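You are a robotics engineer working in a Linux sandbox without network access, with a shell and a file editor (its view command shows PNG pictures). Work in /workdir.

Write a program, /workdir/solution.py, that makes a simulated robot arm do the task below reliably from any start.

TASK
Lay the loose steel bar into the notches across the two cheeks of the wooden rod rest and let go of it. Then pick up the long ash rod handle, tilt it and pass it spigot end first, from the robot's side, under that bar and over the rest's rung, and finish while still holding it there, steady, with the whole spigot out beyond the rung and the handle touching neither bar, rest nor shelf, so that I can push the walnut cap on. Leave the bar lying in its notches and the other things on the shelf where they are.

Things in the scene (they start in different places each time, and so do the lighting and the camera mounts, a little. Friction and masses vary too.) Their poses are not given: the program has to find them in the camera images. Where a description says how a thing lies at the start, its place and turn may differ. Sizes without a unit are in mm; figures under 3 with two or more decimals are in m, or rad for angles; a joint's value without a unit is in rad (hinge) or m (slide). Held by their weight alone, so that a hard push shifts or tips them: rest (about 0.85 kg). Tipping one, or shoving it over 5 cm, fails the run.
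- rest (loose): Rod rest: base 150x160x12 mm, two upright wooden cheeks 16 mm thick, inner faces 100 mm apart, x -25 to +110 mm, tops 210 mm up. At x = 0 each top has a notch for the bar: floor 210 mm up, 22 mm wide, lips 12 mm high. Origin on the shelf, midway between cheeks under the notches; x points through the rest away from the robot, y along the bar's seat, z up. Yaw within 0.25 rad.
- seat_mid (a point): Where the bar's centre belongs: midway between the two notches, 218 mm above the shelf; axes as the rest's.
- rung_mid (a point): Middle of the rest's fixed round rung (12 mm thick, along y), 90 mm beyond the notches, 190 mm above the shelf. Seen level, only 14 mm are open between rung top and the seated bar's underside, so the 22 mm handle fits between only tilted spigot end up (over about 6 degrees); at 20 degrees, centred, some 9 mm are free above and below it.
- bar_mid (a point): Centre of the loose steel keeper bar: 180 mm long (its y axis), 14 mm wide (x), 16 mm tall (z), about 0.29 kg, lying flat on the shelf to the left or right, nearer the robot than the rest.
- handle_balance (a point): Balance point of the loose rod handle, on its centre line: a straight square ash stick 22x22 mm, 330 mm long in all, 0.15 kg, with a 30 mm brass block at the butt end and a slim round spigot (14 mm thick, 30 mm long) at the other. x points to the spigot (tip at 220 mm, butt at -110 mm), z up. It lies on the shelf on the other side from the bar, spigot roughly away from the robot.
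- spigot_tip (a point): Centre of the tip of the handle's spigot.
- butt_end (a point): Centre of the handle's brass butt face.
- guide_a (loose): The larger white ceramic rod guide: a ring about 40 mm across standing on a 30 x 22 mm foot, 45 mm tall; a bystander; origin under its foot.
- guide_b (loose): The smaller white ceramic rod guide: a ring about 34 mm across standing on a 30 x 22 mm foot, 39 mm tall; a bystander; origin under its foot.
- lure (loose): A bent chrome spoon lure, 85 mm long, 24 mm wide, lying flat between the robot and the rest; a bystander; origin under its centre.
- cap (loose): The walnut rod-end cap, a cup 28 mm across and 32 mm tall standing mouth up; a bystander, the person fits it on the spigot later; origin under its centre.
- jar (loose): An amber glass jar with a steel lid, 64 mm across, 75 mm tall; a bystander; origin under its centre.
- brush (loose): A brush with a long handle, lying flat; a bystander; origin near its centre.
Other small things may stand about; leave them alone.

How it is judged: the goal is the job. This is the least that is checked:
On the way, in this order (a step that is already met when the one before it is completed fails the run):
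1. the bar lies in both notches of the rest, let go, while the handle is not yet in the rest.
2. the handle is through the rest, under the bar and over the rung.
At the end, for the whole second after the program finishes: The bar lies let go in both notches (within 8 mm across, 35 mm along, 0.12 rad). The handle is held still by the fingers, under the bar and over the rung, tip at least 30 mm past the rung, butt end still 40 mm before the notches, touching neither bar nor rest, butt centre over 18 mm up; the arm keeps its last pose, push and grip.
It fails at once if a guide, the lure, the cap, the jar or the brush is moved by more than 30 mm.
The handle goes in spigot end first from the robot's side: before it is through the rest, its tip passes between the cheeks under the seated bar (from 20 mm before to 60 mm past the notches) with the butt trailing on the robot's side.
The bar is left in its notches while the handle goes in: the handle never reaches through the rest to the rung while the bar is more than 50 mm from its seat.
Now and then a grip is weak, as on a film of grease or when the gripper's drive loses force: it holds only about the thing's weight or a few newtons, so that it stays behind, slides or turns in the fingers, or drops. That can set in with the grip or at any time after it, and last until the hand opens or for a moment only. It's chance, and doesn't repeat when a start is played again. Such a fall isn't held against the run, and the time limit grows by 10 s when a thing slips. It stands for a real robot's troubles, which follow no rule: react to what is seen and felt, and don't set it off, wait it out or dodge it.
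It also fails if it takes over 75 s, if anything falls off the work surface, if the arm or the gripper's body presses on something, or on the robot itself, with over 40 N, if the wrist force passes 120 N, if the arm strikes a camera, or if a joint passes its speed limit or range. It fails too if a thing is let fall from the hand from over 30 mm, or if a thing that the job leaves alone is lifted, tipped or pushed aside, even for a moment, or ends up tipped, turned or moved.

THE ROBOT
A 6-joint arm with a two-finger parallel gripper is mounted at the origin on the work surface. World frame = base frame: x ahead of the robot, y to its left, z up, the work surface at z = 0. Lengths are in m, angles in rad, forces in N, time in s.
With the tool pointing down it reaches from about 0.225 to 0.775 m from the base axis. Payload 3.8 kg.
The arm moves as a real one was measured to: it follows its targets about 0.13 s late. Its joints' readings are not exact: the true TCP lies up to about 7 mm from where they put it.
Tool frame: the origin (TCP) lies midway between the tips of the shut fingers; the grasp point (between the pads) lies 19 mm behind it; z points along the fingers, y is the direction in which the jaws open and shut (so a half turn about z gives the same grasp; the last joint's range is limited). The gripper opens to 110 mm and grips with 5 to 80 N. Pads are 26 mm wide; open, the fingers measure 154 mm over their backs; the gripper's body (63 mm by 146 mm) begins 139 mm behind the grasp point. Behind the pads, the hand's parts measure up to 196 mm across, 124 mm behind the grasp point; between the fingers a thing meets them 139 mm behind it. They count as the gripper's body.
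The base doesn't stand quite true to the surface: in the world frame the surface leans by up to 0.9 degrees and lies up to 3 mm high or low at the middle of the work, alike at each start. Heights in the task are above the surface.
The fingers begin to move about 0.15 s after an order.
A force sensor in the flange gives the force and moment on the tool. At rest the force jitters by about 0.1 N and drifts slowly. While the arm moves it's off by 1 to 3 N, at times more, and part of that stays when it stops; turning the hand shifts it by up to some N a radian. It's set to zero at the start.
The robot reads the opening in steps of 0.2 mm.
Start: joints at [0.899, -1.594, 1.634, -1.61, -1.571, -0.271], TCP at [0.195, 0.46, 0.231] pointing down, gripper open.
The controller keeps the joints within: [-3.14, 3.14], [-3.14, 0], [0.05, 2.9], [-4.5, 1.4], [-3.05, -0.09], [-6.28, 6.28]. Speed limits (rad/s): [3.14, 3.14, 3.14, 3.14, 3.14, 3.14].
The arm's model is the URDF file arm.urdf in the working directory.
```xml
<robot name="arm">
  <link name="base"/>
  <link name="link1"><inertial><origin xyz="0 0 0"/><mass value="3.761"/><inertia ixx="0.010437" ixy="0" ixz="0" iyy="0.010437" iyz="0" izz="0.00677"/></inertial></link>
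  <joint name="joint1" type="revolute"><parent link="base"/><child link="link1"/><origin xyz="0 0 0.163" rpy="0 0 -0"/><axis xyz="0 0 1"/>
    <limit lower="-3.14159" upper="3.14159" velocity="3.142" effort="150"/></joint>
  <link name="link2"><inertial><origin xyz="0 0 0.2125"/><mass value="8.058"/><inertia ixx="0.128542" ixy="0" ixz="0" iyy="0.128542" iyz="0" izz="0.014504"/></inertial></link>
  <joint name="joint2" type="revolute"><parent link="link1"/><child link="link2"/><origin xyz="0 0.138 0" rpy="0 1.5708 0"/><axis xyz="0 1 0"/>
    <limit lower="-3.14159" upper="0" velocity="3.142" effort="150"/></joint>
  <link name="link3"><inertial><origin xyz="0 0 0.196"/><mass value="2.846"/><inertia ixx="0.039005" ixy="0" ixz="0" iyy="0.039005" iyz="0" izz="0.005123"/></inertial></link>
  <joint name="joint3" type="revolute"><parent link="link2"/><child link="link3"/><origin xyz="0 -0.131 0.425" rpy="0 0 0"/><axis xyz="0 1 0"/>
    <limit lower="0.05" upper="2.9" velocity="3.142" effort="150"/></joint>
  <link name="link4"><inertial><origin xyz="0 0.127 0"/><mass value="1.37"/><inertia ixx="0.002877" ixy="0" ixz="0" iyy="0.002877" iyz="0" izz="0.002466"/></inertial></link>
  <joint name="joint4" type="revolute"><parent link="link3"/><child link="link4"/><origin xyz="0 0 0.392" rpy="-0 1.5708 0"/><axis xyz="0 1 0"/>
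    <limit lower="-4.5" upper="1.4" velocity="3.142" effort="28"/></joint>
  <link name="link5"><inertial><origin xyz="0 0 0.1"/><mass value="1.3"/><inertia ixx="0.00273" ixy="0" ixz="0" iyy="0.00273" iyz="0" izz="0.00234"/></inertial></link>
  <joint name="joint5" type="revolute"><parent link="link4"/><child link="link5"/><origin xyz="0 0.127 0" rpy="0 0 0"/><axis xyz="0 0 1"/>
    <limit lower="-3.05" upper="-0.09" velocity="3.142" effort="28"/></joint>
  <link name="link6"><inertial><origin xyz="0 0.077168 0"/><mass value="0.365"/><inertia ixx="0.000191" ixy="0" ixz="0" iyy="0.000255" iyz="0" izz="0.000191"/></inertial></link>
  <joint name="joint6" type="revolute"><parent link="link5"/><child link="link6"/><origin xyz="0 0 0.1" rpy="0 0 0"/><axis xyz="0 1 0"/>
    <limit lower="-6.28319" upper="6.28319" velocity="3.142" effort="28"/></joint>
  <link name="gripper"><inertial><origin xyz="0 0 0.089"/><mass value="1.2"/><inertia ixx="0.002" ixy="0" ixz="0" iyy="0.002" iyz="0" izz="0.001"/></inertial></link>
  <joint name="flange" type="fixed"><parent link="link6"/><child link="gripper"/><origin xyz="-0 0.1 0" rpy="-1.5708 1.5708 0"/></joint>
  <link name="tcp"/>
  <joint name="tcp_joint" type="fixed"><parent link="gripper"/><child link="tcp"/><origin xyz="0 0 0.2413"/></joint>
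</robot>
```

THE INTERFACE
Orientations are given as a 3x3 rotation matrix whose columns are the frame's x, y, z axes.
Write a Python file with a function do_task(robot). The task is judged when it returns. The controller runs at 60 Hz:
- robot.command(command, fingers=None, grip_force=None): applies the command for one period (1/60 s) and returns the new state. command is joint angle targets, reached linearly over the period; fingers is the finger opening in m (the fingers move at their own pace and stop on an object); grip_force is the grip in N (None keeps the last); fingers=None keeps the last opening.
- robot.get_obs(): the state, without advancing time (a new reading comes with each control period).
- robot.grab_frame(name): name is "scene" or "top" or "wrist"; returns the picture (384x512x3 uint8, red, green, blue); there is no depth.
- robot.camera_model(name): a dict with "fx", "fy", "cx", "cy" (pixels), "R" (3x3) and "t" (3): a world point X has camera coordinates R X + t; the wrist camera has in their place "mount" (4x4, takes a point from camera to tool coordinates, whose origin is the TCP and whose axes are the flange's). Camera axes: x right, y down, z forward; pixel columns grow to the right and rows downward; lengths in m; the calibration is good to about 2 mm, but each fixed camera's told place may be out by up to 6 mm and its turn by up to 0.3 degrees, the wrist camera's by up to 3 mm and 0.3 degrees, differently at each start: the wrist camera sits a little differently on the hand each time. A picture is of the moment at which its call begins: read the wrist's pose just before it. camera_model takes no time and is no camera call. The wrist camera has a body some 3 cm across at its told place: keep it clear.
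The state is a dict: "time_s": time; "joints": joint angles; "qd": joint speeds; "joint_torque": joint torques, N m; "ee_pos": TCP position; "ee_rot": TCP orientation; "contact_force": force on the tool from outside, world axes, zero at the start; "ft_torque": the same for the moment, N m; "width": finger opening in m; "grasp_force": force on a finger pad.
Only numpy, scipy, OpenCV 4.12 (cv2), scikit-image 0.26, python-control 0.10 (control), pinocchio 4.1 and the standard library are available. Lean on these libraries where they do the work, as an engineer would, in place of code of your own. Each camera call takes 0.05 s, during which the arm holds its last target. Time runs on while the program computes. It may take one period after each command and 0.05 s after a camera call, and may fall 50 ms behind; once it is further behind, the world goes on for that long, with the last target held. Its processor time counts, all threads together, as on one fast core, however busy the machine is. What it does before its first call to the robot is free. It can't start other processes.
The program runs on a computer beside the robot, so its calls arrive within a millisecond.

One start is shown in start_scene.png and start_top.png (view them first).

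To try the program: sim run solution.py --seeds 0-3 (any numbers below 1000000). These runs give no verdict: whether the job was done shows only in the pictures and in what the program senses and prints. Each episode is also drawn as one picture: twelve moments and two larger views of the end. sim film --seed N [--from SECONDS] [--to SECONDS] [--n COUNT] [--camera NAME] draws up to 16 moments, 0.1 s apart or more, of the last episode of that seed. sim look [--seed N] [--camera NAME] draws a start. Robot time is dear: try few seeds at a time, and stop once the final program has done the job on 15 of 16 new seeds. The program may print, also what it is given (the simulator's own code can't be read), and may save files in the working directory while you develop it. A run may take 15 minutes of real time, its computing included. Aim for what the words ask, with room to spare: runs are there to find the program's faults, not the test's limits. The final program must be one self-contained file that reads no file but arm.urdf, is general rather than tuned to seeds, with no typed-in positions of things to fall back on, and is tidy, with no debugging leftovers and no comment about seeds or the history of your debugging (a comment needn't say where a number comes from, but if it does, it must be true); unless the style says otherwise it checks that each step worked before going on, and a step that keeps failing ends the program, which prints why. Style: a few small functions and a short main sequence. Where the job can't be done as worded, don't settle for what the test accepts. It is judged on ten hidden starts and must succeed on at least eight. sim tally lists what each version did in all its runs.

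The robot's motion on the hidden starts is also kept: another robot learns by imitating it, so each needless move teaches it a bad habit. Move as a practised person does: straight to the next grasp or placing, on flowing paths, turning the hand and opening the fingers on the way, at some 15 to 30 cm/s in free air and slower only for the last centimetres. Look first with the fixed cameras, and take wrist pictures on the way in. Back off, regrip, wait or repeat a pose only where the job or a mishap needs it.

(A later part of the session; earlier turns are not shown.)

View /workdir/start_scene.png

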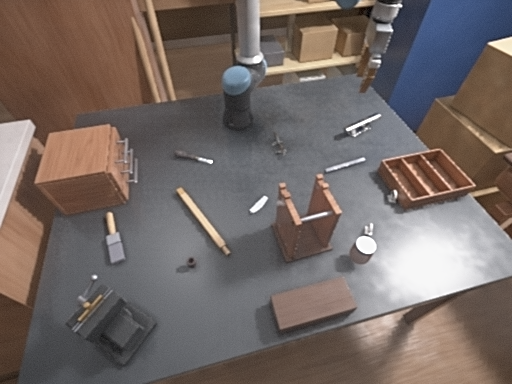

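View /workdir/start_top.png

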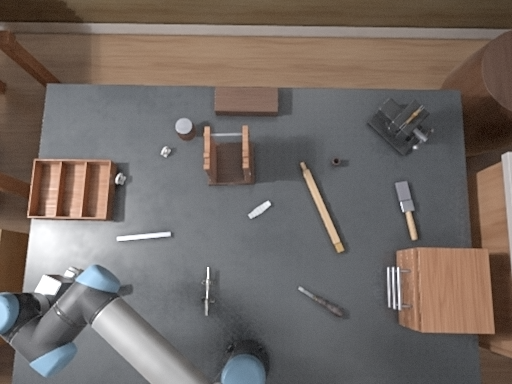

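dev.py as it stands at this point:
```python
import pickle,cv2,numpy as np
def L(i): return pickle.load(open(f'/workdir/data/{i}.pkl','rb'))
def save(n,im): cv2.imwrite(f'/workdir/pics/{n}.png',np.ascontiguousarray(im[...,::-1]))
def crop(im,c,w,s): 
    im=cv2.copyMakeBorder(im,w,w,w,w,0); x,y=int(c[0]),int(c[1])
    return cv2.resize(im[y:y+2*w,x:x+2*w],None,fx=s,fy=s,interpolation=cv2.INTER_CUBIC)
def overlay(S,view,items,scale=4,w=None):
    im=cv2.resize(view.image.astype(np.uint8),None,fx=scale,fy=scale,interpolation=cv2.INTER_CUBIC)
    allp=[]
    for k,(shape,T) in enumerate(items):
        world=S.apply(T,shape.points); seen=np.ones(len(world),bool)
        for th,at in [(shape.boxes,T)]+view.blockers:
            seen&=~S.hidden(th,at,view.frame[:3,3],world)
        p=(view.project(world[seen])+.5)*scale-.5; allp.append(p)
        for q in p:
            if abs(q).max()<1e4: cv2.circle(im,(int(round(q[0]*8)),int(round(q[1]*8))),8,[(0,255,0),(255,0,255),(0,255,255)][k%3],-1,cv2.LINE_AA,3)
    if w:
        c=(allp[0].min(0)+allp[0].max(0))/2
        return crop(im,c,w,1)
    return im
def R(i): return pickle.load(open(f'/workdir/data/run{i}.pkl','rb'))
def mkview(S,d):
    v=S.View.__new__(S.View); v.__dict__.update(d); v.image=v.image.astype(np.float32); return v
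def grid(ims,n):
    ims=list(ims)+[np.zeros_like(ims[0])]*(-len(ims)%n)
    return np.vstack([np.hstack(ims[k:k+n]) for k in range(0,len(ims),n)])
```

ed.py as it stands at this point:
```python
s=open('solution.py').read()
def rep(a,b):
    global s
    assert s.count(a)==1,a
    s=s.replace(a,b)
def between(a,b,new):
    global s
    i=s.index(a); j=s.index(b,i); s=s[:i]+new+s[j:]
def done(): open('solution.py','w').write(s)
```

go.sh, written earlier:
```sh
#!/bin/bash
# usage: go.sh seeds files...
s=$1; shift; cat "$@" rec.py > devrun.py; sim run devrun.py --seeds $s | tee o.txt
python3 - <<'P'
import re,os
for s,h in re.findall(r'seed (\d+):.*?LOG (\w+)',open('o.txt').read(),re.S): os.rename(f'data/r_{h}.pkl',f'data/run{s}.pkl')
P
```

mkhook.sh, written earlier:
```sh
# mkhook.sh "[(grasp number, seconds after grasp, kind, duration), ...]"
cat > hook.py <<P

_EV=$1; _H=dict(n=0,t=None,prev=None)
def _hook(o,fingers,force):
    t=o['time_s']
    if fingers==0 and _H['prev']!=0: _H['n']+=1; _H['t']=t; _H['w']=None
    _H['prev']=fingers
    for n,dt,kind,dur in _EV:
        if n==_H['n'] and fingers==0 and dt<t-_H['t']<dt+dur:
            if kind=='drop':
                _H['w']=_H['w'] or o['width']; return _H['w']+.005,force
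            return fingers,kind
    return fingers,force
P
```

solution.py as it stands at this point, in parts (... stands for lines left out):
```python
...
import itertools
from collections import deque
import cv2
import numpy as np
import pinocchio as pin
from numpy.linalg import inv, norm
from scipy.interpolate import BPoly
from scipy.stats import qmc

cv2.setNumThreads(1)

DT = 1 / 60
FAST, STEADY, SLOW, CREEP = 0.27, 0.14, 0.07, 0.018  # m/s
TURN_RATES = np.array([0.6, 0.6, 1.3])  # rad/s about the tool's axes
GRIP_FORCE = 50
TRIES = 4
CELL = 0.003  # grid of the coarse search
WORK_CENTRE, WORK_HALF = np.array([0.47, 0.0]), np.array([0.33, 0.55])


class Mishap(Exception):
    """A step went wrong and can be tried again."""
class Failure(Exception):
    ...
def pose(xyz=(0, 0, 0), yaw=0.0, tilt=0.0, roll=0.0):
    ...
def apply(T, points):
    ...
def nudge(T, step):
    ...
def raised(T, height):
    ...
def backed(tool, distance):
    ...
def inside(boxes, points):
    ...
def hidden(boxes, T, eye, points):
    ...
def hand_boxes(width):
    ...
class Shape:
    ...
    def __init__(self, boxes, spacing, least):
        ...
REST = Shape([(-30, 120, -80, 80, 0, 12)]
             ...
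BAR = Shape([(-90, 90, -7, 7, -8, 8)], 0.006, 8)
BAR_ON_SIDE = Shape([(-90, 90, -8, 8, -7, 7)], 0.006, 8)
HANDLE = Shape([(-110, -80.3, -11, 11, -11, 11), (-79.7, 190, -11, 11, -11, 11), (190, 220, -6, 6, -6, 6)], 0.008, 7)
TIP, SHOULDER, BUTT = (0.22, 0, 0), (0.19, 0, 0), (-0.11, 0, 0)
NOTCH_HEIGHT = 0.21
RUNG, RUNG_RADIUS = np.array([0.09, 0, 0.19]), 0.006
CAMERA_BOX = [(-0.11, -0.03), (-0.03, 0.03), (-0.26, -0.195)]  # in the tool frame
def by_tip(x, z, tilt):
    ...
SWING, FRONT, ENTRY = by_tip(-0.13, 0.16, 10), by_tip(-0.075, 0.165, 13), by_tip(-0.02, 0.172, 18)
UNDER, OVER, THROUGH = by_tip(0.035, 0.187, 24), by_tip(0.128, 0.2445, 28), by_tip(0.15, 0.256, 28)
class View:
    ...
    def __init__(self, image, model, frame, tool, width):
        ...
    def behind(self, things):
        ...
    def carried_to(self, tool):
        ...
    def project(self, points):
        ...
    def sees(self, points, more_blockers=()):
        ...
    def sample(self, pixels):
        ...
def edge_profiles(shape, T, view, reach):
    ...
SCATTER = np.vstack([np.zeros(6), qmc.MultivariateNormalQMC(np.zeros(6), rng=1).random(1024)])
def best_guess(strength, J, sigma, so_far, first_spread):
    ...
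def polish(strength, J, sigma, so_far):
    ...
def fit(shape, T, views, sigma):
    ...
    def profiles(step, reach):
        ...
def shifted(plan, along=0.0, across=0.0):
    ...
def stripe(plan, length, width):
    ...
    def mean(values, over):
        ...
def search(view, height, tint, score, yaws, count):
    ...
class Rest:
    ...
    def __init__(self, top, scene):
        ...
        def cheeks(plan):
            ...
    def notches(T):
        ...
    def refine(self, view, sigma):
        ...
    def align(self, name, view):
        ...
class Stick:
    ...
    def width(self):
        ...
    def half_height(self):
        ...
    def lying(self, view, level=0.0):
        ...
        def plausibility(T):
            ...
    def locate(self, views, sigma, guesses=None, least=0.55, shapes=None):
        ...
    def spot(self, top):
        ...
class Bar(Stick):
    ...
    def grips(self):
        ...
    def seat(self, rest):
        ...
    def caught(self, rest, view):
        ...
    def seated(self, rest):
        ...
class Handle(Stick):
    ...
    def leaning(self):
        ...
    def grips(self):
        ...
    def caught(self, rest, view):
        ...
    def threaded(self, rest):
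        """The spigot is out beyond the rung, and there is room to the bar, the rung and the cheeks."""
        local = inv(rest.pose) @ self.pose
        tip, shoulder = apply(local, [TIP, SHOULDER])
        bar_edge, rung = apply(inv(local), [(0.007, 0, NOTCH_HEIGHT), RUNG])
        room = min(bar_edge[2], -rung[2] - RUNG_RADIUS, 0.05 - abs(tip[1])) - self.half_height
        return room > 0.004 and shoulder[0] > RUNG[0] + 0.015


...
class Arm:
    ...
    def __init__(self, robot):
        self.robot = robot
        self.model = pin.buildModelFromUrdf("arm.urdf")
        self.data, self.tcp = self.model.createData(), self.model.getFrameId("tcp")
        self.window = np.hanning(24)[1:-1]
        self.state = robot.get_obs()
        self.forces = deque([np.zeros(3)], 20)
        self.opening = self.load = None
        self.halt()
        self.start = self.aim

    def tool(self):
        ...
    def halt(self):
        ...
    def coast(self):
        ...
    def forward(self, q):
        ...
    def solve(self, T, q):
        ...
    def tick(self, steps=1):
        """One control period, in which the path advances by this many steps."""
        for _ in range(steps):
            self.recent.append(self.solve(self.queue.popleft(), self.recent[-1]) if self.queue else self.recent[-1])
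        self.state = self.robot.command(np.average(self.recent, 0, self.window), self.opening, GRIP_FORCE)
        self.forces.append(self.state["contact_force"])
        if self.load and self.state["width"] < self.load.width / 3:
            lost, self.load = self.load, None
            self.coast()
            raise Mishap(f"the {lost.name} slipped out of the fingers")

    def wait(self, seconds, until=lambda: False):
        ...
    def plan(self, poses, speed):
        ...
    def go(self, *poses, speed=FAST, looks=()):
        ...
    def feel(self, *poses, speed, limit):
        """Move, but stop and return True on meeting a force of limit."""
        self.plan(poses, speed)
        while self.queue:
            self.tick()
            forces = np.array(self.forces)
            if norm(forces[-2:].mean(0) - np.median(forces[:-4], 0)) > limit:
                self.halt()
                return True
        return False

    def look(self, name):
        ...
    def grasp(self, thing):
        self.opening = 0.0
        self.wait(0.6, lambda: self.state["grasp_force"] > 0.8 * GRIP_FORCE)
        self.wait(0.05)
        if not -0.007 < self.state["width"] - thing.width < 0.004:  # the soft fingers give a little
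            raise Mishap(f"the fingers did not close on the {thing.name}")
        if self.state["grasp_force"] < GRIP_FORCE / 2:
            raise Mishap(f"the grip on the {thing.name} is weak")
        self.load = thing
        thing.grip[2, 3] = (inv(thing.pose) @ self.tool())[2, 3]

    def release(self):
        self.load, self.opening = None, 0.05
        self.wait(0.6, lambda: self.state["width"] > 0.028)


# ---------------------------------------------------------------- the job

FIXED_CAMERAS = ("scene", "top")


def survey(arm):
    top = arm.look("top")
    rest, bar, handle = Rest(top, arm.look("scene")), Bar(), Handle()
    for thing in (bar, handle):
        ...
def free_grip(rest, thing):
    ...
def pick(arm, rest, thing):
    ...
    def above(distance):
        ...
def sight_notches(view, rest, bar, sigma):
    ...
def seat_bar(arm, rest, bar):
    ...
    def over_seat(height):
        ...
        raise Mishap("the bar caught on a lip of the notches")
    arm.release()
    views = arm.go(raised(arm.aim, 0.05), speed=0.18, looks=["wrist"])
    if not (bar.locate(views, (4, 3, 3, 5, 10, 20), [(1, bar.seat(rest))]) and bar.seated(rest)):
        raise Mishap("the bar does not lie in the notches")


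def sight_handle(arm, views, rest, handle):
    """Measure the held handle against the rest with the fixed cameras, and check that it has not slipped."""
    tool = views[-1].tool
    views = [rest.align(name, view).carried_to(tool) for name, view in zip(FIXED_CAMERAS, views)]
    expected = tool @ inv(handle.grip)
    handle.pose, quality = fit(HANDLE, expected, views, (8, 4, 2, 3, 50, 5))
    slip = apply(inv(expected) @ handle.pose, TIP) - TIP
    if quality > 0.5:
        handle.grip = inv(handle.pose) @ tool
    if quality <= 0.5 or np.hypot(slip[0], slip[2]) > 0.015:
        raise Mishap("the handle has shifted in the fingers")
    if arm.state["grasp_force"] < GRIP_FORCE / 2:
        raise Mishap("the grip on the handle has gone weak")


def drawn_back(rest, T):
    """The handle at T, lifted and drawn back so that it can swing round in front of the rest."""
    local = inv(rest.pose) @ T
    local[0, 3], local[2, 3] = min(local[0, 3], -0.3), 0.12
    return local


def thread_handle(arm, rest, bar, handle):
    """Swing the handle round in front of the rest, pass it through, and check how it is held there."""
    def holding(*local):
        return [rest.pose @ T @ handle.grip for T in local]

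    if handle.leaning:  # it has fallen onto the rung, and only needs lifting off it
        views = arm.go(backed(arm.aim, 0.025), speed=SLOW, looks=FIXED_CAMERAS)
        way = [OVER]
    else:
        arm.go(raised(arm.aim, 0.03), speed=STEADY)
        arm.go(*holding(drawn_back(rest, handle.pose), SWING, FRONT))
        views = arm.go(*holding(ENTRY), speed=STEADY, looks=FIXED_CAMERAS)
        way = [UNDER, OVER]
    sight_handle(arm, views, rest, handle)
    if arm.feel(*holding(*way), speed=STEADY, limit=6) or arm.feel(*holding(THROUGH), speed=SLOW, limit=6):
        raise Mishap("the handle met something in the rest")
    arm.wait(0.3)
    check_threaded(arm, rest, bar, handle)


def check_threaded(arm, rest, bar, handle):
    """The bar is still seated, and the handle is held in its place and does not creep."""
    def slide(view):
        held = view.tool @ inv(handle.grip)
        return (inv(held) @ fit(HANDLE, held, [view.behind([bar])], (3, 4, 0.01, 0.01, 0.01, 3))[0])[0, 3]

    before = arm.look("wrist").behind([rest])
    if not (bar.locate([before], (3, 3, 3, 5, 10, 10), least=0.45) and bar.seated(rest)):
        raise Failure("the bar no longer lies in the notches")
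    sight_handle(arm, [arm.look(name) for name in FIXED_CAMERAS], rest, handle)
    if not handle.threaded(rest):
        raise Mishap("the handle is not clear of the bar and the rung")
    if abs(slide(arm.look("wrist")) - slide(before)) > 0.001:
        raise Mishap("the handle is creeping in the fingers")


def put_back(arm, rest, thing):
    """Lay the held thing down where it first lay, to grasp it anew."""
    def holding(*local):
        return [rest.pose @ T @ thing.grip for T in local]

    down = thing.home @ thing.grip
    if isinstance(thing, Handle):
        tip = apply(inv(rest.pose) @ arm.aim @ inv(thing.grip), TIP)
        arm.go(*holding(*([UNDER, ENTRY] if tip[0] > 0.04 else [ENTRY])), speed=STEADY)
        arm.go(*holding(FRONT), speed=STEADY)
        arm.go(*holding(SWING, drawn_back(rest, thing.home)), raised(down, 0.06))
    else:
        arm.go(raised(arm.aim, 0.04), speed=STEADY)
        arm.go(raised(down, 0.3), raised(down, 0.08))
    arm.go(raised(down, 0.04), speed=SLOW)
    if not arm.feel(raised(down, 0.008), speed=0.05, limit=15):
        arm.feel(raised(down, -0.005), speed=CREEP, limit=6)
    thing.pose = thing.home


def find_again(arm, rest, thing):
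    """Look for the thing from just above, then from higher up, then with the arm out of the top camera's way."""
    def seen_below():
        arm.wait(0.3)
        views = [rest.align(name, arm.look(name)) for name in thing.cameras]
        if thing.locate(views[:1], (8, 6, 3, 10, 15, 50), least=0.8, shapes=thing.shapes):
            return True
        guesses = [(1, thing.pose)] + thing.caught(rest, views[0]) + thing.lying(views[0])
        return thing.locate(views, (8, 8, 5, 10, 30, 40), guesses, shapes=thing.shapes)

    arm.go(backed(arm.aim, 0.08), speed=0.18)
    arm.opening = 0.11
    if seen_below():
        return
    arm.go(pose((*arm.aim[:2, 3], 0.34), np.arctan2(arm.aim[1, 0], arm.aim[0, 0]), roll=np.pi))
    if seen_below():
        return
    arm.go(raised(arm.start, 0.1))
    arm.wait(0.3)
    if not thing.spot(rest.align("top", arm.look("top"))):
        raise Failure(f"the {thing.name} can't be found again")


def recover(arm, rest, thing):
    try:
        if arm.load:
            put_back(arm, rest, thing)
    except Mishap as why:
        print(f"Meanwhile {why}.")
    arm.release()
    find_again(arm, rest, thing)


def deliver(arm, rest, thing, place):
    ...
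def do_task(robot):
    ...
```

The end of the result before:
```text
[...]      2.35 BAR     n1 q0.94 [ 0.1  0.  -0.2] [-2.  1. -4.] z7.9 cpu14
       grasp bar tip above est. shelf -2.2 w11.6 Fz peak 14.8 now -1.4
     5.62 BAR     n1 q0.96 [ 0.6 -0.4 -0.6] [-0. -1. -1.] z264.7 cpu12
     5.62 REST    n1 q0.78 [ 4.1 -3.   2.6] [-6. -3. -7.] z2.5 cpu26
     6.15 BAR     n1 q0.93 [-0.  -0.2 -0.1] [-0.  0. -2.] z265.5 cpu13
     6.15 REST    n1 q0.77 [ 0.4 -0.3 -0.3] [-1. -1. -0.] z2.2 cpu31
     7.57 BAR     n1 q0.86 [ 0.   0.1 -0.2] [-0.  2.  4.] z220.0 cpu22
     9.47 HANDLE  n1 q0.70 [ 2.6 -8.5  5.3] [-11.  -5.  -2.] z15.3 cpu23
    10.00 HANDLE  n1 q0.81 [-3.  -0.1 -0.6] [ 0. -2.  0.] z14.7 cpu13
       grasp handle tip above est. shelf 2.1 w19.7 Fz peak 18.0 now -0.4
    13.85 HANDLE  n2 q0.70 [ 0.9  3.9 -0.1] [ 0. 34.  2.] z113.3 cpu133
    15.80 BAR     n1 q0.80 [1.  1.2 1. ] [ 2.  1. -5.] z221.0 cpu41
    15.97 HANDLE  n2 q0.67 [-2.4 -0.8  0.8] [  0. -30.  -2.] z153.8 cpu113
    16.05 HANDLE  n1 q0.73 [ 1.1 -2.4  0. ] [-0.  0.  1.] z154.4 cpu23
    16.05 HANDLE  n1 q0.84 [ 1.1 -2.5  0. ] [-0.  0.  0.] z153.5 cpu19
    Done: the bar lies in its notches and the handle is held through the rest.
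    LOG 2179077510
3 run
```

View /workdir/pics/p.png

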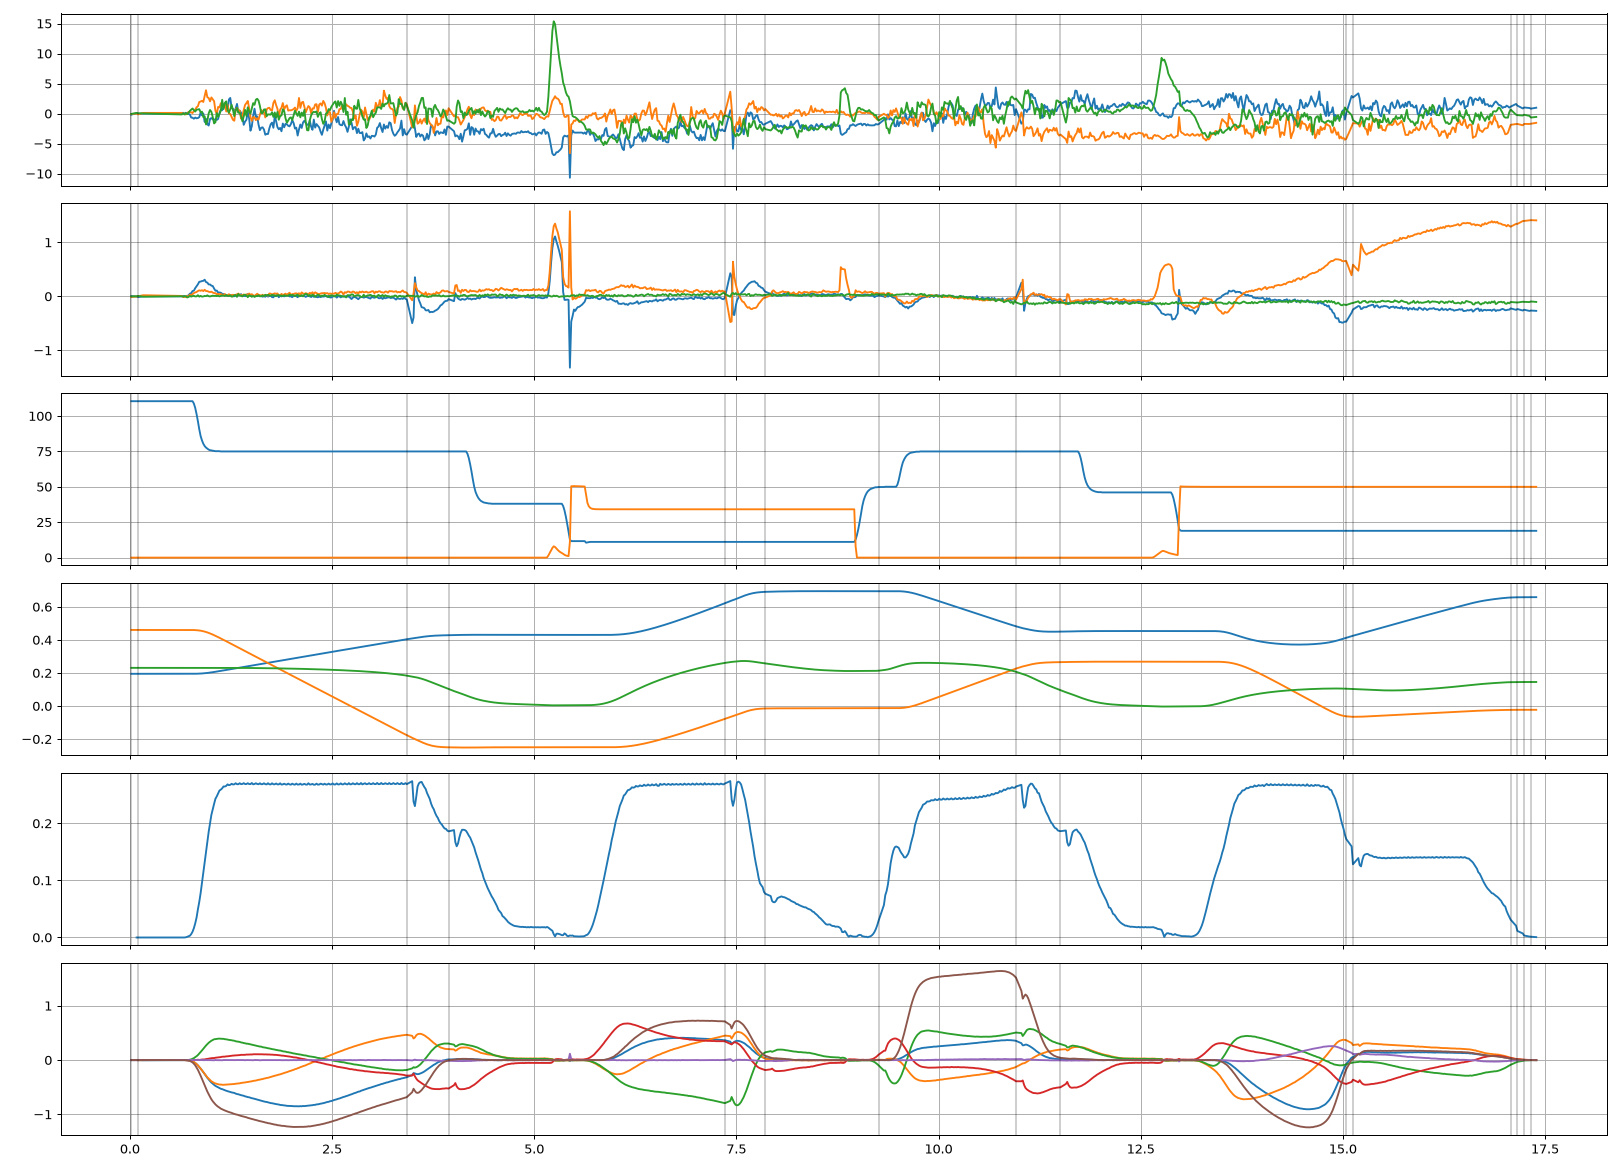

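```bash
cd /workdir; python3 - <<'E'
from dev import *; import solution as S
np.set_printoptions(precision=2,suppress=True,linewidth=200)
for sd in (0,1,2,3,904,905,6,7,8,9,10,11,12,13):
    s=R(sd)['s']; out=[];last=None
    for x in s:
        if x['fingers']==0 and x['grasp_force']>9:
            k=(round(x['width']*1000),round(x['grasp_force']/5)*5)
            if k!=last: out.append(k); last=k
    print(sd,out)
ims=[]
for sd in (12,6):
  for f in R(sd)['fits']:
    if f['shape']=='HANDLE' and len(f['views'])==2:
        for v in f['views']:
            v=mkview(S,v); ims.append(overlay(S,v,[(S.HANDLE,f['out'][0])],6,240))
save('z',grid(ims,4))
E
```

View /workdir/pics/z.png

```text
0 [(11, 45), (11, 40), (20, 50)]
1 [(11, 50), (20, 25), (20, 50)]
2 [(11, 50), (20, 30), (20, 50)]
3 [(11, 50), (20, 25), (20, 50)]
904 [(13, 10), (11, 50), (14, 15), (13, 50), (20, 30), (20, 50), (19, 50), (19, 60), (19, 50), (19, 55), (19, 50), (20, 30), (20, 50)]
905 [(11, 50), (13, 50), (20, 30), (20, 50), (20, 30), (20, 50)]
6 [(13, 10), (12, 50), (11, 45), (11, 40), (11, 35), (20, 30), (19, 50)]
7 [(11, 50), (20, 30), (20, 50)]
8 [(11, 50), (20, 30), (20, 50)]
9 [(11, 50), (20, 25), (20, 50)]
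10 [(13, 10), (11, 50), (20, 30), (20, 50)]
11 [(13, 15), (12, 50), (20, 30), (20, 50)]
12 [(13, 10), (12, 50), (46, 10), (20, 30), (20, 50)]
13 [(11, 50), (20, 25), (20, 50)]
```

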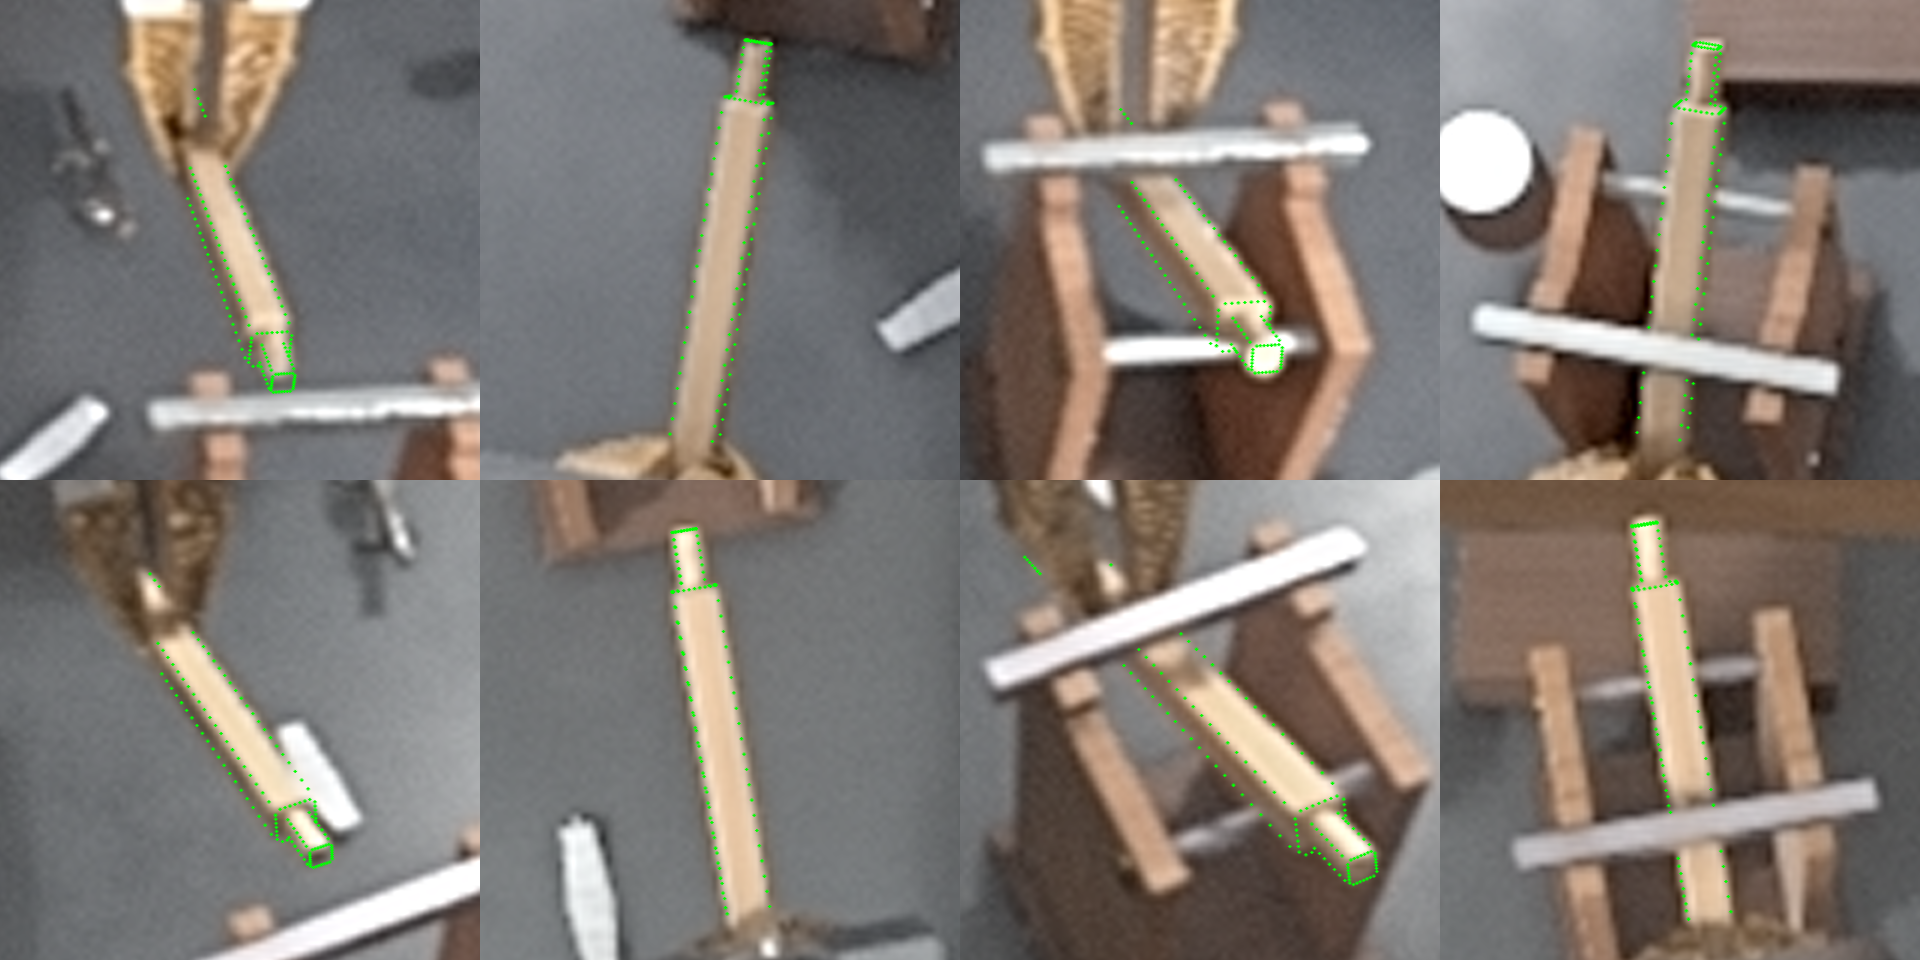

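```bash
cd /workdir; python3 - <<'E'
from ed import *
rep("GRIP_FORCE = 50\n","GRIP_FORCE, WEAK_GRIP = 50, 30  # N\n")
rep("0.07, 0.018","0.07, 0.016")
rep("self.opening = self.load = None","self.opening = self.load = self.lifting_from = None")
between('''        if self.load and self.state["width"]''',"    def wait(",'''        if self.load:
            self.mind_load()

    def mind_load(self):
        """Stop if the thing is lost, or if the grip gives way while it can still be set down at once."""
        if self.state["width"] < self.load.width / 3:
            trouble, self.load = f"the {self.load.name} slipped out of the fingers", None
        elif self.lifting and self.state["grasp_force"] < WEAK_GRIP:
            trouble = f"the grip on the {self.load.name} is weak"
        else:
            self.lifting = self.lifting and self.near_pickup(0.03)
            return
        self.lifting = False
        self.coast()
        raise Mishap(trouble)

    def near_pickup(self, distance):
        return norm((self.tool() - self.pickup)[:3, 3]) < distance

''')
rep("self.opening = self.load = self.lifting_from = None","self.opening = self.load = self.pickup = None\n        self.lifting = False")
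rep('''        if self.state["grasp_force"] < GRIP_FORCE / 2:
            raise Mishap(f"the grip on the {thing.name} is weak")
        self.load = thing
        thing.grip[2, 3] = (inv(thing.pose) @ self.tool())[2, 3]
''','''        self.load, self.pickup, self.lifting = thing, self.tool(), True
        thing.grip[2, 3] = (inv(thing.pose) @ self.pickup)[2, 3]
''')
rep('''        while self.queue:
            self.tick()
            forces''','''        while self.queue:
            try:
                self.tick()
            except Mishap:
                self.halt()
                raise
            forces''')
rep('FIXED_CAMERAS = ("scene", "top")','CAMERAS = ("scene", "top", "wrist")')
between("def sight_handle","def drawn_back",'''def butt_offset(view, handle):
    """How far along the handle the wrist camera sees its brass block; nearly any slip changes this."""
    held = view.tool @ inv(handle.grip)
    return (inv(held) @ fit(HANDLE, held, [view], (6, 3, 0.01, 0.01, 0.01, 3))[0])[0, 3]


def sight_handle(arm, views, rest, handle):
    """Measure the held handle against the rest with the fixed cameras. Returns how far its tip has strayed."""
    tool = views[-1].tool
    fixed = [rest.align(name, view).carried_to(tool) for name, view in zip(CAMERAS[:2], views)]
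    expected = tool @ inv(handle.grip)
    handle.pose, quality = fit(HANDLE, expected, fixed, (8, 4, 2, 3, 40, 5))
    if quality < 0.45:
        raise Mishap("the handle has turned in the fingers")
    if arm.state["grasp_force"] < WEAK_GRIP:
        raise Mishap("the grip on the handle is weak")
    return norm((apply(inv(expected) @ handle.pose, TIP) - TIP)[::2])


''')
between("    if handle.leaning:  #","    if arm.feel(*holding(*way)",'''    leaning = handle.leaning  # after a fall onto the rung it only needs lifting off that
    view, = arm.go(backed(arm.aim, 0.008), speed=SLOW if leaning else 0.1, looks=["wrist"])
    as_grasped = butt_offset(view, handle)
    if leaning:
        views, way = arm.go(backed(arm.aim, 0.017), speed=SLOW, looks=CAMERAS), [OVER]
    else:
        arm.go(raised(arm.aim, 0.022), speed=STEADY)
        arm.go(*holding(drawn_back(rest, handle.pose), SWING, FRONT))
        views, way = arm.go(*holding(ENTRY), speed=STEADY, looks=CAMERAS), [UNDER, OVER]
    slipped = abs(butt_offset(views[-1], handle) - as_grasped) > 0.002
    if sight_handle(arm, views, rest, handle) > (0.005 if slipped else 0.015):
        handle.grip = inv(handle.pose) @ views[-1].tool
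        raise Mishap("the handle has shifted in the fingers")
''')
between("def check_threaded","def put_back",'''def check_threaded(arm, rest, bar, handle):
    """The bar is still seated, and the handle is held in its place and does not creep."""
    before = arm.look("wrist")
    views = [arm.look(name) for name in CAMERAS]
    if not (bar.locate([views[-1].behind([rest])], (3, 3, 3, 5, 10, 10), least=0.45) and bar.seated(rest)):
        raise Failure("the bar no longer lies in the notches")
    sight_handle(arm, views, rest, handle)
    if not handle.threaded(rest):
        handle.grip = inv(handle.pose) @ views[-1].tool
        raise Mishap("the handle is not clear of the bar and the rung")
    if abs(butt_offset(views[-1].behind([bar]), handle) - butt_offset(before.behind([bar]), handle)) > 0.0007:
        raise Mishap("the handle is creeping in the fingers")


''')
rep("return room > 0.004 and","return room > 0.003 and")
between("def put_back","def find_again",'''def carry_home(arm, rest, thing):
    """Bring the held thing back over the place where it first lay."""
    def holding(*local):
        return [rest.pose @ T @ thing.grip for T in local]

    home = thing.home @ thing.grip
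    if isinstance(thing, Handle):
        tip = apply(inv(rest.pose) @ arm.aim @ inv(thing.grip), TIP)
        arm.go(*holding(*([UNDER, ENTRY] if tip[0] > 0.04 else [ENTRY])), speed=STEADY)
        arm.go(*holding(FRONT), speed=STEADY)
        arm.go(*holding(SWING, drawn_back(rest, thing.home)), raised(home, 0.06))
    else:
        arm.go(raised(arm.aim, 0.04), speed=STEADY)
        arm.go(raised(home, 0.3), raised(home, 0.08))
    arm.go(raised(home, 0.04), speed=SLOW)
    return home


def put_down(arm, rest, thing):
    down = arm.pickup if arm.near_pickup(0.04) else carry_home(arm, rest, thing)
    thing.pose = down @ inv(thing.grip)
    arm.wait(0.3)
    if not arm.feel(backed(down, 0.008), speed=0.05, limit=15):
        arm.feel(backed(down, -0.002), speed=CREEP, limit=6)
        arm.wait(0.2)


''')
rep("put_back(arm, rest, thing)","put_down(arm, rest, thing)")
done()
E
sed -n '/^def pick/,$p' solution.py; sh mkhook.sh "[(1,0.45,12,9),(3,2.0,20,9)]"; ./go.sh 14 solution.py hook.py; sh mkhook.sh "[(1,2.95,'drop',.2),(2,2.9,'drop',.25)]"; ./go.sh 15 solution.py hook.py
```

```text
def pick(arm, rest, thing):
    """Swoop down on the thing, correcting by two wrist pictures on the way, and grasp it.

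    The things are low, so the fingertips go down until they brush the shelf.
    """
    thing.grip = free_grip(rest, thing)

    def above(distance):
        return backed(thing.pose @ thing.grip, distance)

    arm.opening = 0.075
    overhead = raised(above(0.13), max(arm.aim[2, 3] - above(0.13)[2, 3], 0))
    view, = arm.go(overhead, above(0.13), looks=["wrist"])
    thing.locate([view.behind(rest.parts)], (8, 8, 7, 10, 15, 20), least=0.45)
    view, = arm.go(above(0.03), speed=0.18, looks=["wrist"])
    if not thing.locate([view.behind(rest.parts)], (5, 5, 2, 6, 8, 15)):
        raise Mishap(f"the {thing.name} is not where it was seen")
    if thing.home is None:
        thing.home = thing.pose
    arm.opening = thing.width + 0.024
    arm.go(above(0.022), speed=0.1)
    if thing.leaning:
        arm.feel(above(-0.003), speed=SLOW, limit=8)
        arm.wait(0.3)
    elif arm.feel(above(0.008), speed=SLOW, limit=8) or arm.feel(above(-0.012), speed=CREEP, limit=4):
        arm.plan([backed(arm.aim, 0.0007)], CREEP)
    arm.grasp(thing)


def sight_notches(view, rest, bar, sigma):
    """Measure the held bar and the rest with the same camera, so that its errors cancel."""
    bar.pose, quality = fit(bar.shape, view.tool @ inv(bar.grip), [view], (4, 2, 2, 3, 5, 4))
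    if quality < 0.55:
        raise Mishap("the bar has turned in the fingers")
    bar.grip = inv(bar.pose) @ view.tool
    return rest.refine(view.behind([bar]), sigma)


def seat_bar(arm, rest, bar):
    """Carry the bar over the notches, lower it until it touches, let go and check that it lies there."""
    def over_seat(height):
        return raised(bar.seat(rest) @ bar.grip, height)

    headroom = max(over_seat(0.04)[2, 3] - arm.aim[2, 3], 0.04)
    beside_rest = norm((arm.aim - rest.pose)[:2, 3]) < 0.2
    arm.go(raised(arm.aim, headroom if beside_rest else 0.025), speed=STEADY)
    rise = raised(arm.aim, 0.8 * max(over_seat(0.04)[2, 3] - arm.aim[2, 3], 0))
    view, = arm.go(rise, over_seat(0.1), over_seat(0.06), looks=["wrist"])
    sight_notches(view, rest, bar, (8, 8, 6, 12, 12, 15))
    view, = arm.go(over_seat(0.02), speed=SLOW, looks=["wrist"])
    if not sight_notches(view, rest, bar, (4, 4, 3, 4, 4, 8)):
        raise Mishap("the notches are not where they were seen")
    if not arm.feel(over_seat(0.02), over_seat(0.02), over_seat(0.006), speed=0.05, limit=5):
        arm.feel(over_seat(-0.01), speed=CREEP, limit=4)
    if arm.tool()[2, 3] > over_seat(0.008)[2, 3]:
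        raise Mishap("the bar caught on a lip of the notches")
    arm.release()
    views = arm.go(raised(arm.aim, 0.05), speed=0.18, looks=["wrist"])
    if not (bar.locate(views, (4, 3, 3, 5, 10, 20), [(1, bar.seat(rest))]) and bar.seated(rest)):
        raise Mishap("the bar does not lie in the notches")


def butt_offset(view, handle):
    """How far along the handle the wrist camera sees its brass block; nearly any slip changes this."""
    held = view.tool @ inv(handle.grip)
    return (inv(held) @ fit(HANDLE, held, [view], (6, 3, 0.01, 0.01, 0.01, 3))[0])[0, 3]


def sight_handle(arm, views, rest, handle):
    """Measure the held handle against the rest with the fixed cameras. Returns how far its tip has strayed."""
    tool = views[-1].tool
    fixed = [rest.align(name, view).carried_to(tool) for name, view in zip(CAMERAS[:2], views)]
    expected = tool @ inv(handle.grip)
    handle.pose, quality = fit(HANDLE, expected, fixed, (8, 4, 2, 3, 40, 5))
    if quality < 0.45:
        raise Mishap("the handle has turned in the fingers")
    if arm.state["grasp_force"] < WEAK_GRIP:
        raise Mishap("the grip on the handle is weak")
    return norm((apply(inv(expected) @ handle.pose, TIP) - TIP)[::2])


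def drawn_back(rest, T):
    """The handle at T, lifted and drawn back so that it can swing round in front of the rest."""
    local = inv(rest.pose) @ T
    local[0, 3], local[2, 3] = min(local[0, 3], -0.3), 0.12
    return local


def thread_handle(arm, rest, bar, handle):
    """Swing the handle round in front of the rest, pass it through, and check how it is held there."""
    def holding(*local):
        return [rest.pose @ T @ handle.grip for T in local]

    leaning = handle.leaning  # after a fall onto the rung it only needs lifting off that
    view, = arm.go(backed(arm.aim, 0.008), speed=SLOW if leaning else 0.1, looks=["wrist"])
    as_grasped = butt_offset(view, handle)
    if leaning:
        views, way = arm.go(backed(arm.aim, 0.017), speed=SLOW, looks=CAMERAS), [OVER]
    else:
        arm.go(raised(arm.aim, 0.022), speed=STEADY)
        arm.go(*holding(drawn_back(rest, handle.pose), SWING, FRONT))
        views, way = arm.go(*holding(ENTRY), speed=STEADY, looks=CAMERAS), [UNDER, OVER]
    slipped = abs(butt_offset(views[-1], handle) - as_grasped) > 0.002
    if sight_handle(arm, views, rest, handle) > (0.005 if slipped else 0.015):
        handle.grip = inv(handle.pose) @ views[-1].tool
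        raise Mishap("the handle has shifted in the fingers")
    if arm.feel(*holding(*way), speed=STEADY, limit=6) or arm.feel(*holding(THROUGH), speed=SLOW, limit=6):
        raise Mishap("the handle met something in the rest")
    arm.wait(0.3)
    check_threaded(arm, rest, bar, handle)


def check_threaded(arm, rest, bar, handle):
    """The bar is still seated, and the handle is held in its place and does not creep."""
    before = arm.look("wrist")
    views = [arm.look(name) for name in CAMERAS]
    if not (bar.locate([views[-1].behind([rest])], (3, 3, 3, 5, 10, 10), least=0.45) and bar.seated(rest)):
        raise Failure("the bar no longer lies in the notches")
    sight_handle(arm, views, rest, handle)
    if not handle.threaded(rest):
        handle.grip = inv(handle.pose) @ views[-1].tool
        raise Mishap("the handle is not clear of the bar and the rung")
    if abs(butt_offset(views[-1].behind([bar]), handle) - butt_offset(before.behind([bar]), handle)) > 0.0007:
        raise Mishap("the handle is creeping in the fingers")


def carry_home(arm, rest, thing):
    """Bring the held thing back over the place where it first lay."""
    def holding(*local):
        return [rest.pose @ T @ thing.grip for T in local]

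    home = thing.home @ thing.grip
    if isinstance(thing, Handle):
        tip = apply(inv(rest.pose) @ arm.aim @ inv(thing.grip), TIP)
        arm.go(*holding(*([UNDER, ENTRY] if tip[0] > 0.04 else [ENTRY])), speed=STEADY)
        arm.go(*holding(FRONT), speed=STEADY)
        arm.go(*holding(SWING, drawn_back(rest, thing.home)), raised(home, 0.06))
    else:
        arm.go(raised(arm.aim, 0.04), speed=STEADY)
        arm.go(raised(home, 0.3), raised(home, 0.08))
    arm.go(raised(home, 0.04), speed=SLOW)
    return home


def put_down(arm, rest, thing):
    down = arm.pickup if arm.near_pickup(0.04) else carry_home(arm, rest, thing)
    thing.pose = down @ inv(thing.grip)
    arm.wait(0.3)
    if not arm.feel(backed(down, 0.008), speed=0.05, limit=15):
        arm.feel(backed(down, -0.002), speed=CREEP, limit=6)
        arm.wait(0.2)


def find_again(arm, rest, thing):
    """Look for the thing from just above, then from higher up, then with the arm out of the top camera's way."""
    def seen_below():
        arm.wait(0.3)
        views = [rest.align(name, arm.look(name)) for name in thing.cameras]
        if thing.locate(views[:1], (8, 6, 3, 10, 15, 50), least=0.8, shapes=thing.shapes):
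            return True
        guesses = [(1, thing.pose)] + thing.caught(rest, views[0]) + thing.lying(views[0])
        return thing.locate(views, (8, 8, 5, 10, 30, 40), guesses, shapes=thing.shapes)

    arm.go(backed(arm.aim, 0.08), speed=0.18)
    arm.opening = 0.11
    if seen_below():
        return
    arm.go(pose((*arm.aim[:2, 3], 0.34), np.arctan2(arm.aim[1, 0], arm.aim[0, 0]), roll=np.pi))
    if seen_below():
        return
    arm.go(raised(arm.start, 0.1))
    arm.wait(0.3)
    if not thing.spot(rest.align("top", arm.look("top"))):
        raise Failure(f"the {thing.name} can't be found again")


def recover(arm, rest, thing):
    try:
        if arm.load:
            put_down(arm, rest, thing)
    except Mishap as why:
        print(f"Meanwhile {why}.")
    arm.release()
    find_again(arm, rest, thing)


def deliver(arm, rest, thing, place):
    """Pick the thing up and place it; after a mishap, find it and start over."""
    for tries_left in reversed(range(TRIES)):
        try:
            pick(arm, rest, thing)
            return place()
        except Mishap as why:
            if not tries_left:
                raise Failure(f"{why}, at the last of {TRIES} tries") from why
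            print(f"Trying again: {why}.")
        recover(arm, rest, thing)
        if isinstance(thing, Bar) and thing.seated(rest):
            return


def do_task(robot):
    arm = Arm(robot)
    try:
        rest, bar, handle = survey(arm)
        deliver(arm, rest, bar, lambda: seat_bar(arm, rest, bar))
        rest.parts.append(bar)
        deliver(arm, rest, handle, lambda: thread_handle(arm, rest, bar, handle))
        print("Done: the bar lies in its notches and the handle is held through the rest.")
    except Failure as why:
        print(f"Stopped: {why}.")
seed 14: ran (30.4 s, 0.67 s of it while the program computed)
  peaks (forces smoothed over 0.04 s; joint_speed as a share of its limit): {'wrist_N': 26.44, 'joint_speed': 0.55}
  printed:
     1.64 BAR     n1 q0.94 [ 5.2  2.9 -0.8] [-2.  0. -2.] z6.5 cpu39
     2.21 BAR     n1 q1.00 [0.2 0.1 0.2] [-1.  1. -0.] z6.6 cpu21
       grasp bar tip above est. shelf -1.0 w11.6 Fz peak 15.5 now -1.3
    Trying again: the grip on the bar is weak.
     6.38 BAR     n1 q0.97 [ 0.2  1.3 -0.3] [-3.  3.  1.] z6.3 cpu22
     6.38 BAR_ON_SIDE n1 q0.72 [ 0.4  2.2 -0.4] [ 1. -3.  1.] z6.2 cpu24
     6.58 BAR     n1 q0.98 [0.1 0.1 0.5] [-0. -1. -1.] z6.8 cpu26
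     7.12 BAR     n1 q0.97 [ 0.1 -0.1 -0.7] [-2.  2.  0.] z6.1 cpu23
       grasp bar tip above est. shelf -0.5 w11.6 Fz peak 15.9 now -0.7
    10.79 BAR     n1 q0.81 [-0.1  0.3 -0. ] [ 0. -1. -2.] z275.7 cpu18
    10.79 REST    n1 q0.76 [ 3.4 -6.5  2.5] [ -4.  -2. -20.] z2.5 cpu35
    11.34 BAR     n1 q0.88 [-0.1  0.   0. ] [ 0. -1. -1.] z265.2 cpu26
    11.34 REST    n1 q0.75 [ 0.6 -0.3 -0.7] [-0. -2. -0.] z1.8 cpu27
    12.76 BAR     n1 q0.87 [0.  0.1 0.7] [ 0. -3.  1.] z220.6 cpu31
    14.19 HANDLE  n1 q0.72 [ 2.4 -8.5  2. ] [-13.  -7.  -2.] z13.3 cpu33
    14.74 HANDLE  n1 q0.88 [-0.7  0.5  0.5] [ 0.  1. -1.] z13.8 cpu33
       grasp handle tip above est. shelf 3.0 w19.7 Fz peak 14.2 now -0.9
    16.07 HANDLE  n1 q0.80 [-1.3 -0.3  0. ] [-0.  0.  0.] z13.8 cpu22
    17.89 HANDLE  n1 q0.59 [-1.1 -0.1 -0. ] [ 0.  0. -1.] z114.4 cpu17
    17.89 HANDLE  n2 q0.86 [2.5 1.4 0. ] [ 0. -7.  3.] z115.3 cpu68
    Trying again: the grip on the handle is weak.
    22.69 HANDLE  n1 q0.84 [ 0.4 -0.8  0.7] [-0.  5. -0.] z14.6 cpu14
    22.88 HANDLE  n1 q0.96 [ 0.8 -0.   1. ] [ 0.  6. -0.] z15.6 cpu16
    23.43 HANDLE  n1 q0.88 [-0.1  0.  -0.1] [-0.  1.  0.] z15.5 cpu10
       grasp handle tip above est. shelf 0.9 w18.9 Fz peak 7.9 now 0.6
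    24.89 HANDLE  n1 q0.97 [-0.3 -0.2  0. ] [-0.  0. -1.] z15.6 cpu16
    26.71 HANDLE  n1 q0.57 [-0.1  0.  -0. ] [ 0.  0. -1.] z114.7 cpu19
    26.71 HANDLE  n2 q0.84 [ 2.1  1.5 -0. ] [  0. -14.   2.] z115.2 cpu58
    28.91 BAR     n1 q0.81 [-0.2 -0.9 -0.5] [ 2. -2.  1.] z220.1 cpu31
    28.91 HANDLE  n2 q0.88 [-0.9  0.9 -1.3] [0. 4. 3.] z152.6 cpu67
    28.91 HANDLE  n1 q0.79 [-1.5 -0.3  0. ] [-0. -0.  0.] z153.4 cpu20
    28.91 HANDLE  n1 q0.80 [-1.6 -0.3  0. ] [-0. -0.  1.] z152.4 cpu16
    Done: the bar lies in its notches and the handle is held through the rest.
    LOG 2181469160
seed 14 drawn, picture: /workdir/pics/film_58_14.png
1 run
seed 15: ran (39.28 s, 0.55 s of it while the program computed)
  peaks (forces smoothed over 0.04 s; joint_speed as a share of its limit): {'wrist_N': 19.97, 'joint_speed': 0.49}
  printed:
     3.58 BAR     n1 q0.72 [7.6 3.  6.8] [ 4. -2.  6.] z15.0 cpu34
     4.10 BAR     n1 q0.96 [-4.4 -2.2 -0.2] [-1. -0. -2.] z14.8 cpu19
       grasp bar tip above est. shelf -0.8 w11.6 Fz peak 13.5 now -0.6
     7.55 BAR     n1 q0.79 [-1.  -3.2  1.3] [ 0. -1. -2.] z273.4 cpu14
     7.55 REST    n1 q0.46 [4.7 1.2 2.3] [  4. -13. -11.] z2.2 cpu47
     8.12 BAR     n1 q0.85 [ 0.3  0.1 -0.3] [-0. -1. -2.] z265.1 cpu14
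     8.12 REST    n1 q0.70 [-0.7 -1.5 -0.7] [-8. -1. -1.] z1.6 cpu40
    Trying again: the bar caught on a lip of the notches.
    13.67 BAR     n1 q0.96 [0.9 0.1 1.8] [-0. -8.  7.] z16.6 cpu19
    13.67 BAR_ON_SIDE n1 q0.61 [0.9 1.1 2.7] [-1. -9.  6.] z17.5 cpu23
    13.82 BAR     n1 q0.97 [-0.  -0.  -1.2] [-0. -4.  0.] z15.4 cpu22
    14.38 BAR     n1 q0.98 [-0.3 -0.  -0.9] [ 0.  0. -0.] z14.5 cpu25
       grasp bar tip above est. shelf -0.9 w10.2 Fz peak 9.1 now 0.5
    17.83 BAR     n1 q0.74 [-1.1 -3.1 -0.1] [ 0. -1. -2.] z273.3 cpu17
    17.83 REST    n1 q0.50 [1.8 1.6 0.5] [ 8. -6.  0.] z2.1 cpu51
    18.40 BAR     n1 q0.89 [0.8 0.  0.5] [-0. -1. -2.] z265.9 cpu17
    18.40 REST    n1 q0.66 [-1.2 -1.5 -0.4] [-8.  2. -1.] z1.7 cpu32
    Trying again: the bar caught on a lip of the notches.
    24.00 BAR     n1 q0.99 [0.7 0.3 2.1] [-1. -7.  6.] z16.9 cpu23
    24.00 BAR_ON_SIDE n1 q0.52 [ 0.6 -0.2  2.8] [  1. -11.   1.] z17.6 cpu19
    24.17 BAR     n1 q0.97 [-0.   0.  -0.8] [-1. -2.  0.] z16.1 cpu22
    24.73 BAR     n1 q0.97 [-0.2 -0.1 -1.1] [-0.  1.  1.] z15.0 cpu19
       grasp bar tip above est. shelf -1.4 w10.2 Fz peak 9.2 now 0.8
    28.22 BAR     n1 q0.83 [-0.5 -3.2  0.4] [ 0. -1. -2.] z274.0 cpu7
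    28.22 REST    n1 q0.48 [1.1 1.  0.2] [ 5. -2.  2.] z1.8 cpu40
    28.80 BAR     n1 q0.87 [ 0.2  0.1 -0.2] [-0. -1. -2.] z264.7 cpu17
    28.80 REST    n1 q0.65 [-1.5 -1.1 -0.2] [-6.  3. -1.] z1.6 cpu31
    30.18 BAR     n1 q0.92 [0.1 0.4 1.3] [-0. -4.  5.] z220.8 cpu20
    31.58 HANDLE  n1 q0.84 [3.3 5.9 2.3] [  5.   1. -12.] z12.8 cpu32
    32.13 HANDLE  n1 q0.84 [ 6.7 -1.1 -1.8] [-0.  1.  7.] z11.0 cpu23
       grasp handle tip above est. shelf -2.1 w18.9 Fz peak 8.6 now 1.7
    33.82 HANDLE  n1 q0.95 [-2.9  3.2 -0. ] [-0.  0. -0.] z11.1 cpu15
    35.60 HANDLE  n1 q0.75 [-3.4  3.3 -0. ] [-0.  0. -0.] z111.5 cpu18
    35.60 HANDLE  n2 q0.73 [-7.   3.5  0.8] [ 0. -4. -0.] z111.3 cpu51
    37.80 BAR     n1 q0.78 [ 0.   5.3 -3.8] [ 0.  3. -4.] z217.1 cpu31
    37.80 HANDLE  n2 q0.75 [-6.9  1.2 -0.4] [ 0. -3. -2.] z149.9 cpu57
    37.80 HANDLE  n1 q0.76 [-3.2  3.2  0. ] [-0. -0. -0.] z152.0 cpu23
    37.80 HANDLE  n1 q0.79 [-3.2  3.2 -0. ] [-0.  0. -0.] z151.1 cpu20
    Done: the bar lies in its notches and the handle is held through the rest.
    LOG 2182804356
seed 15 drawn, picture: /workdir/pics/film_59_15.png
1 run
```

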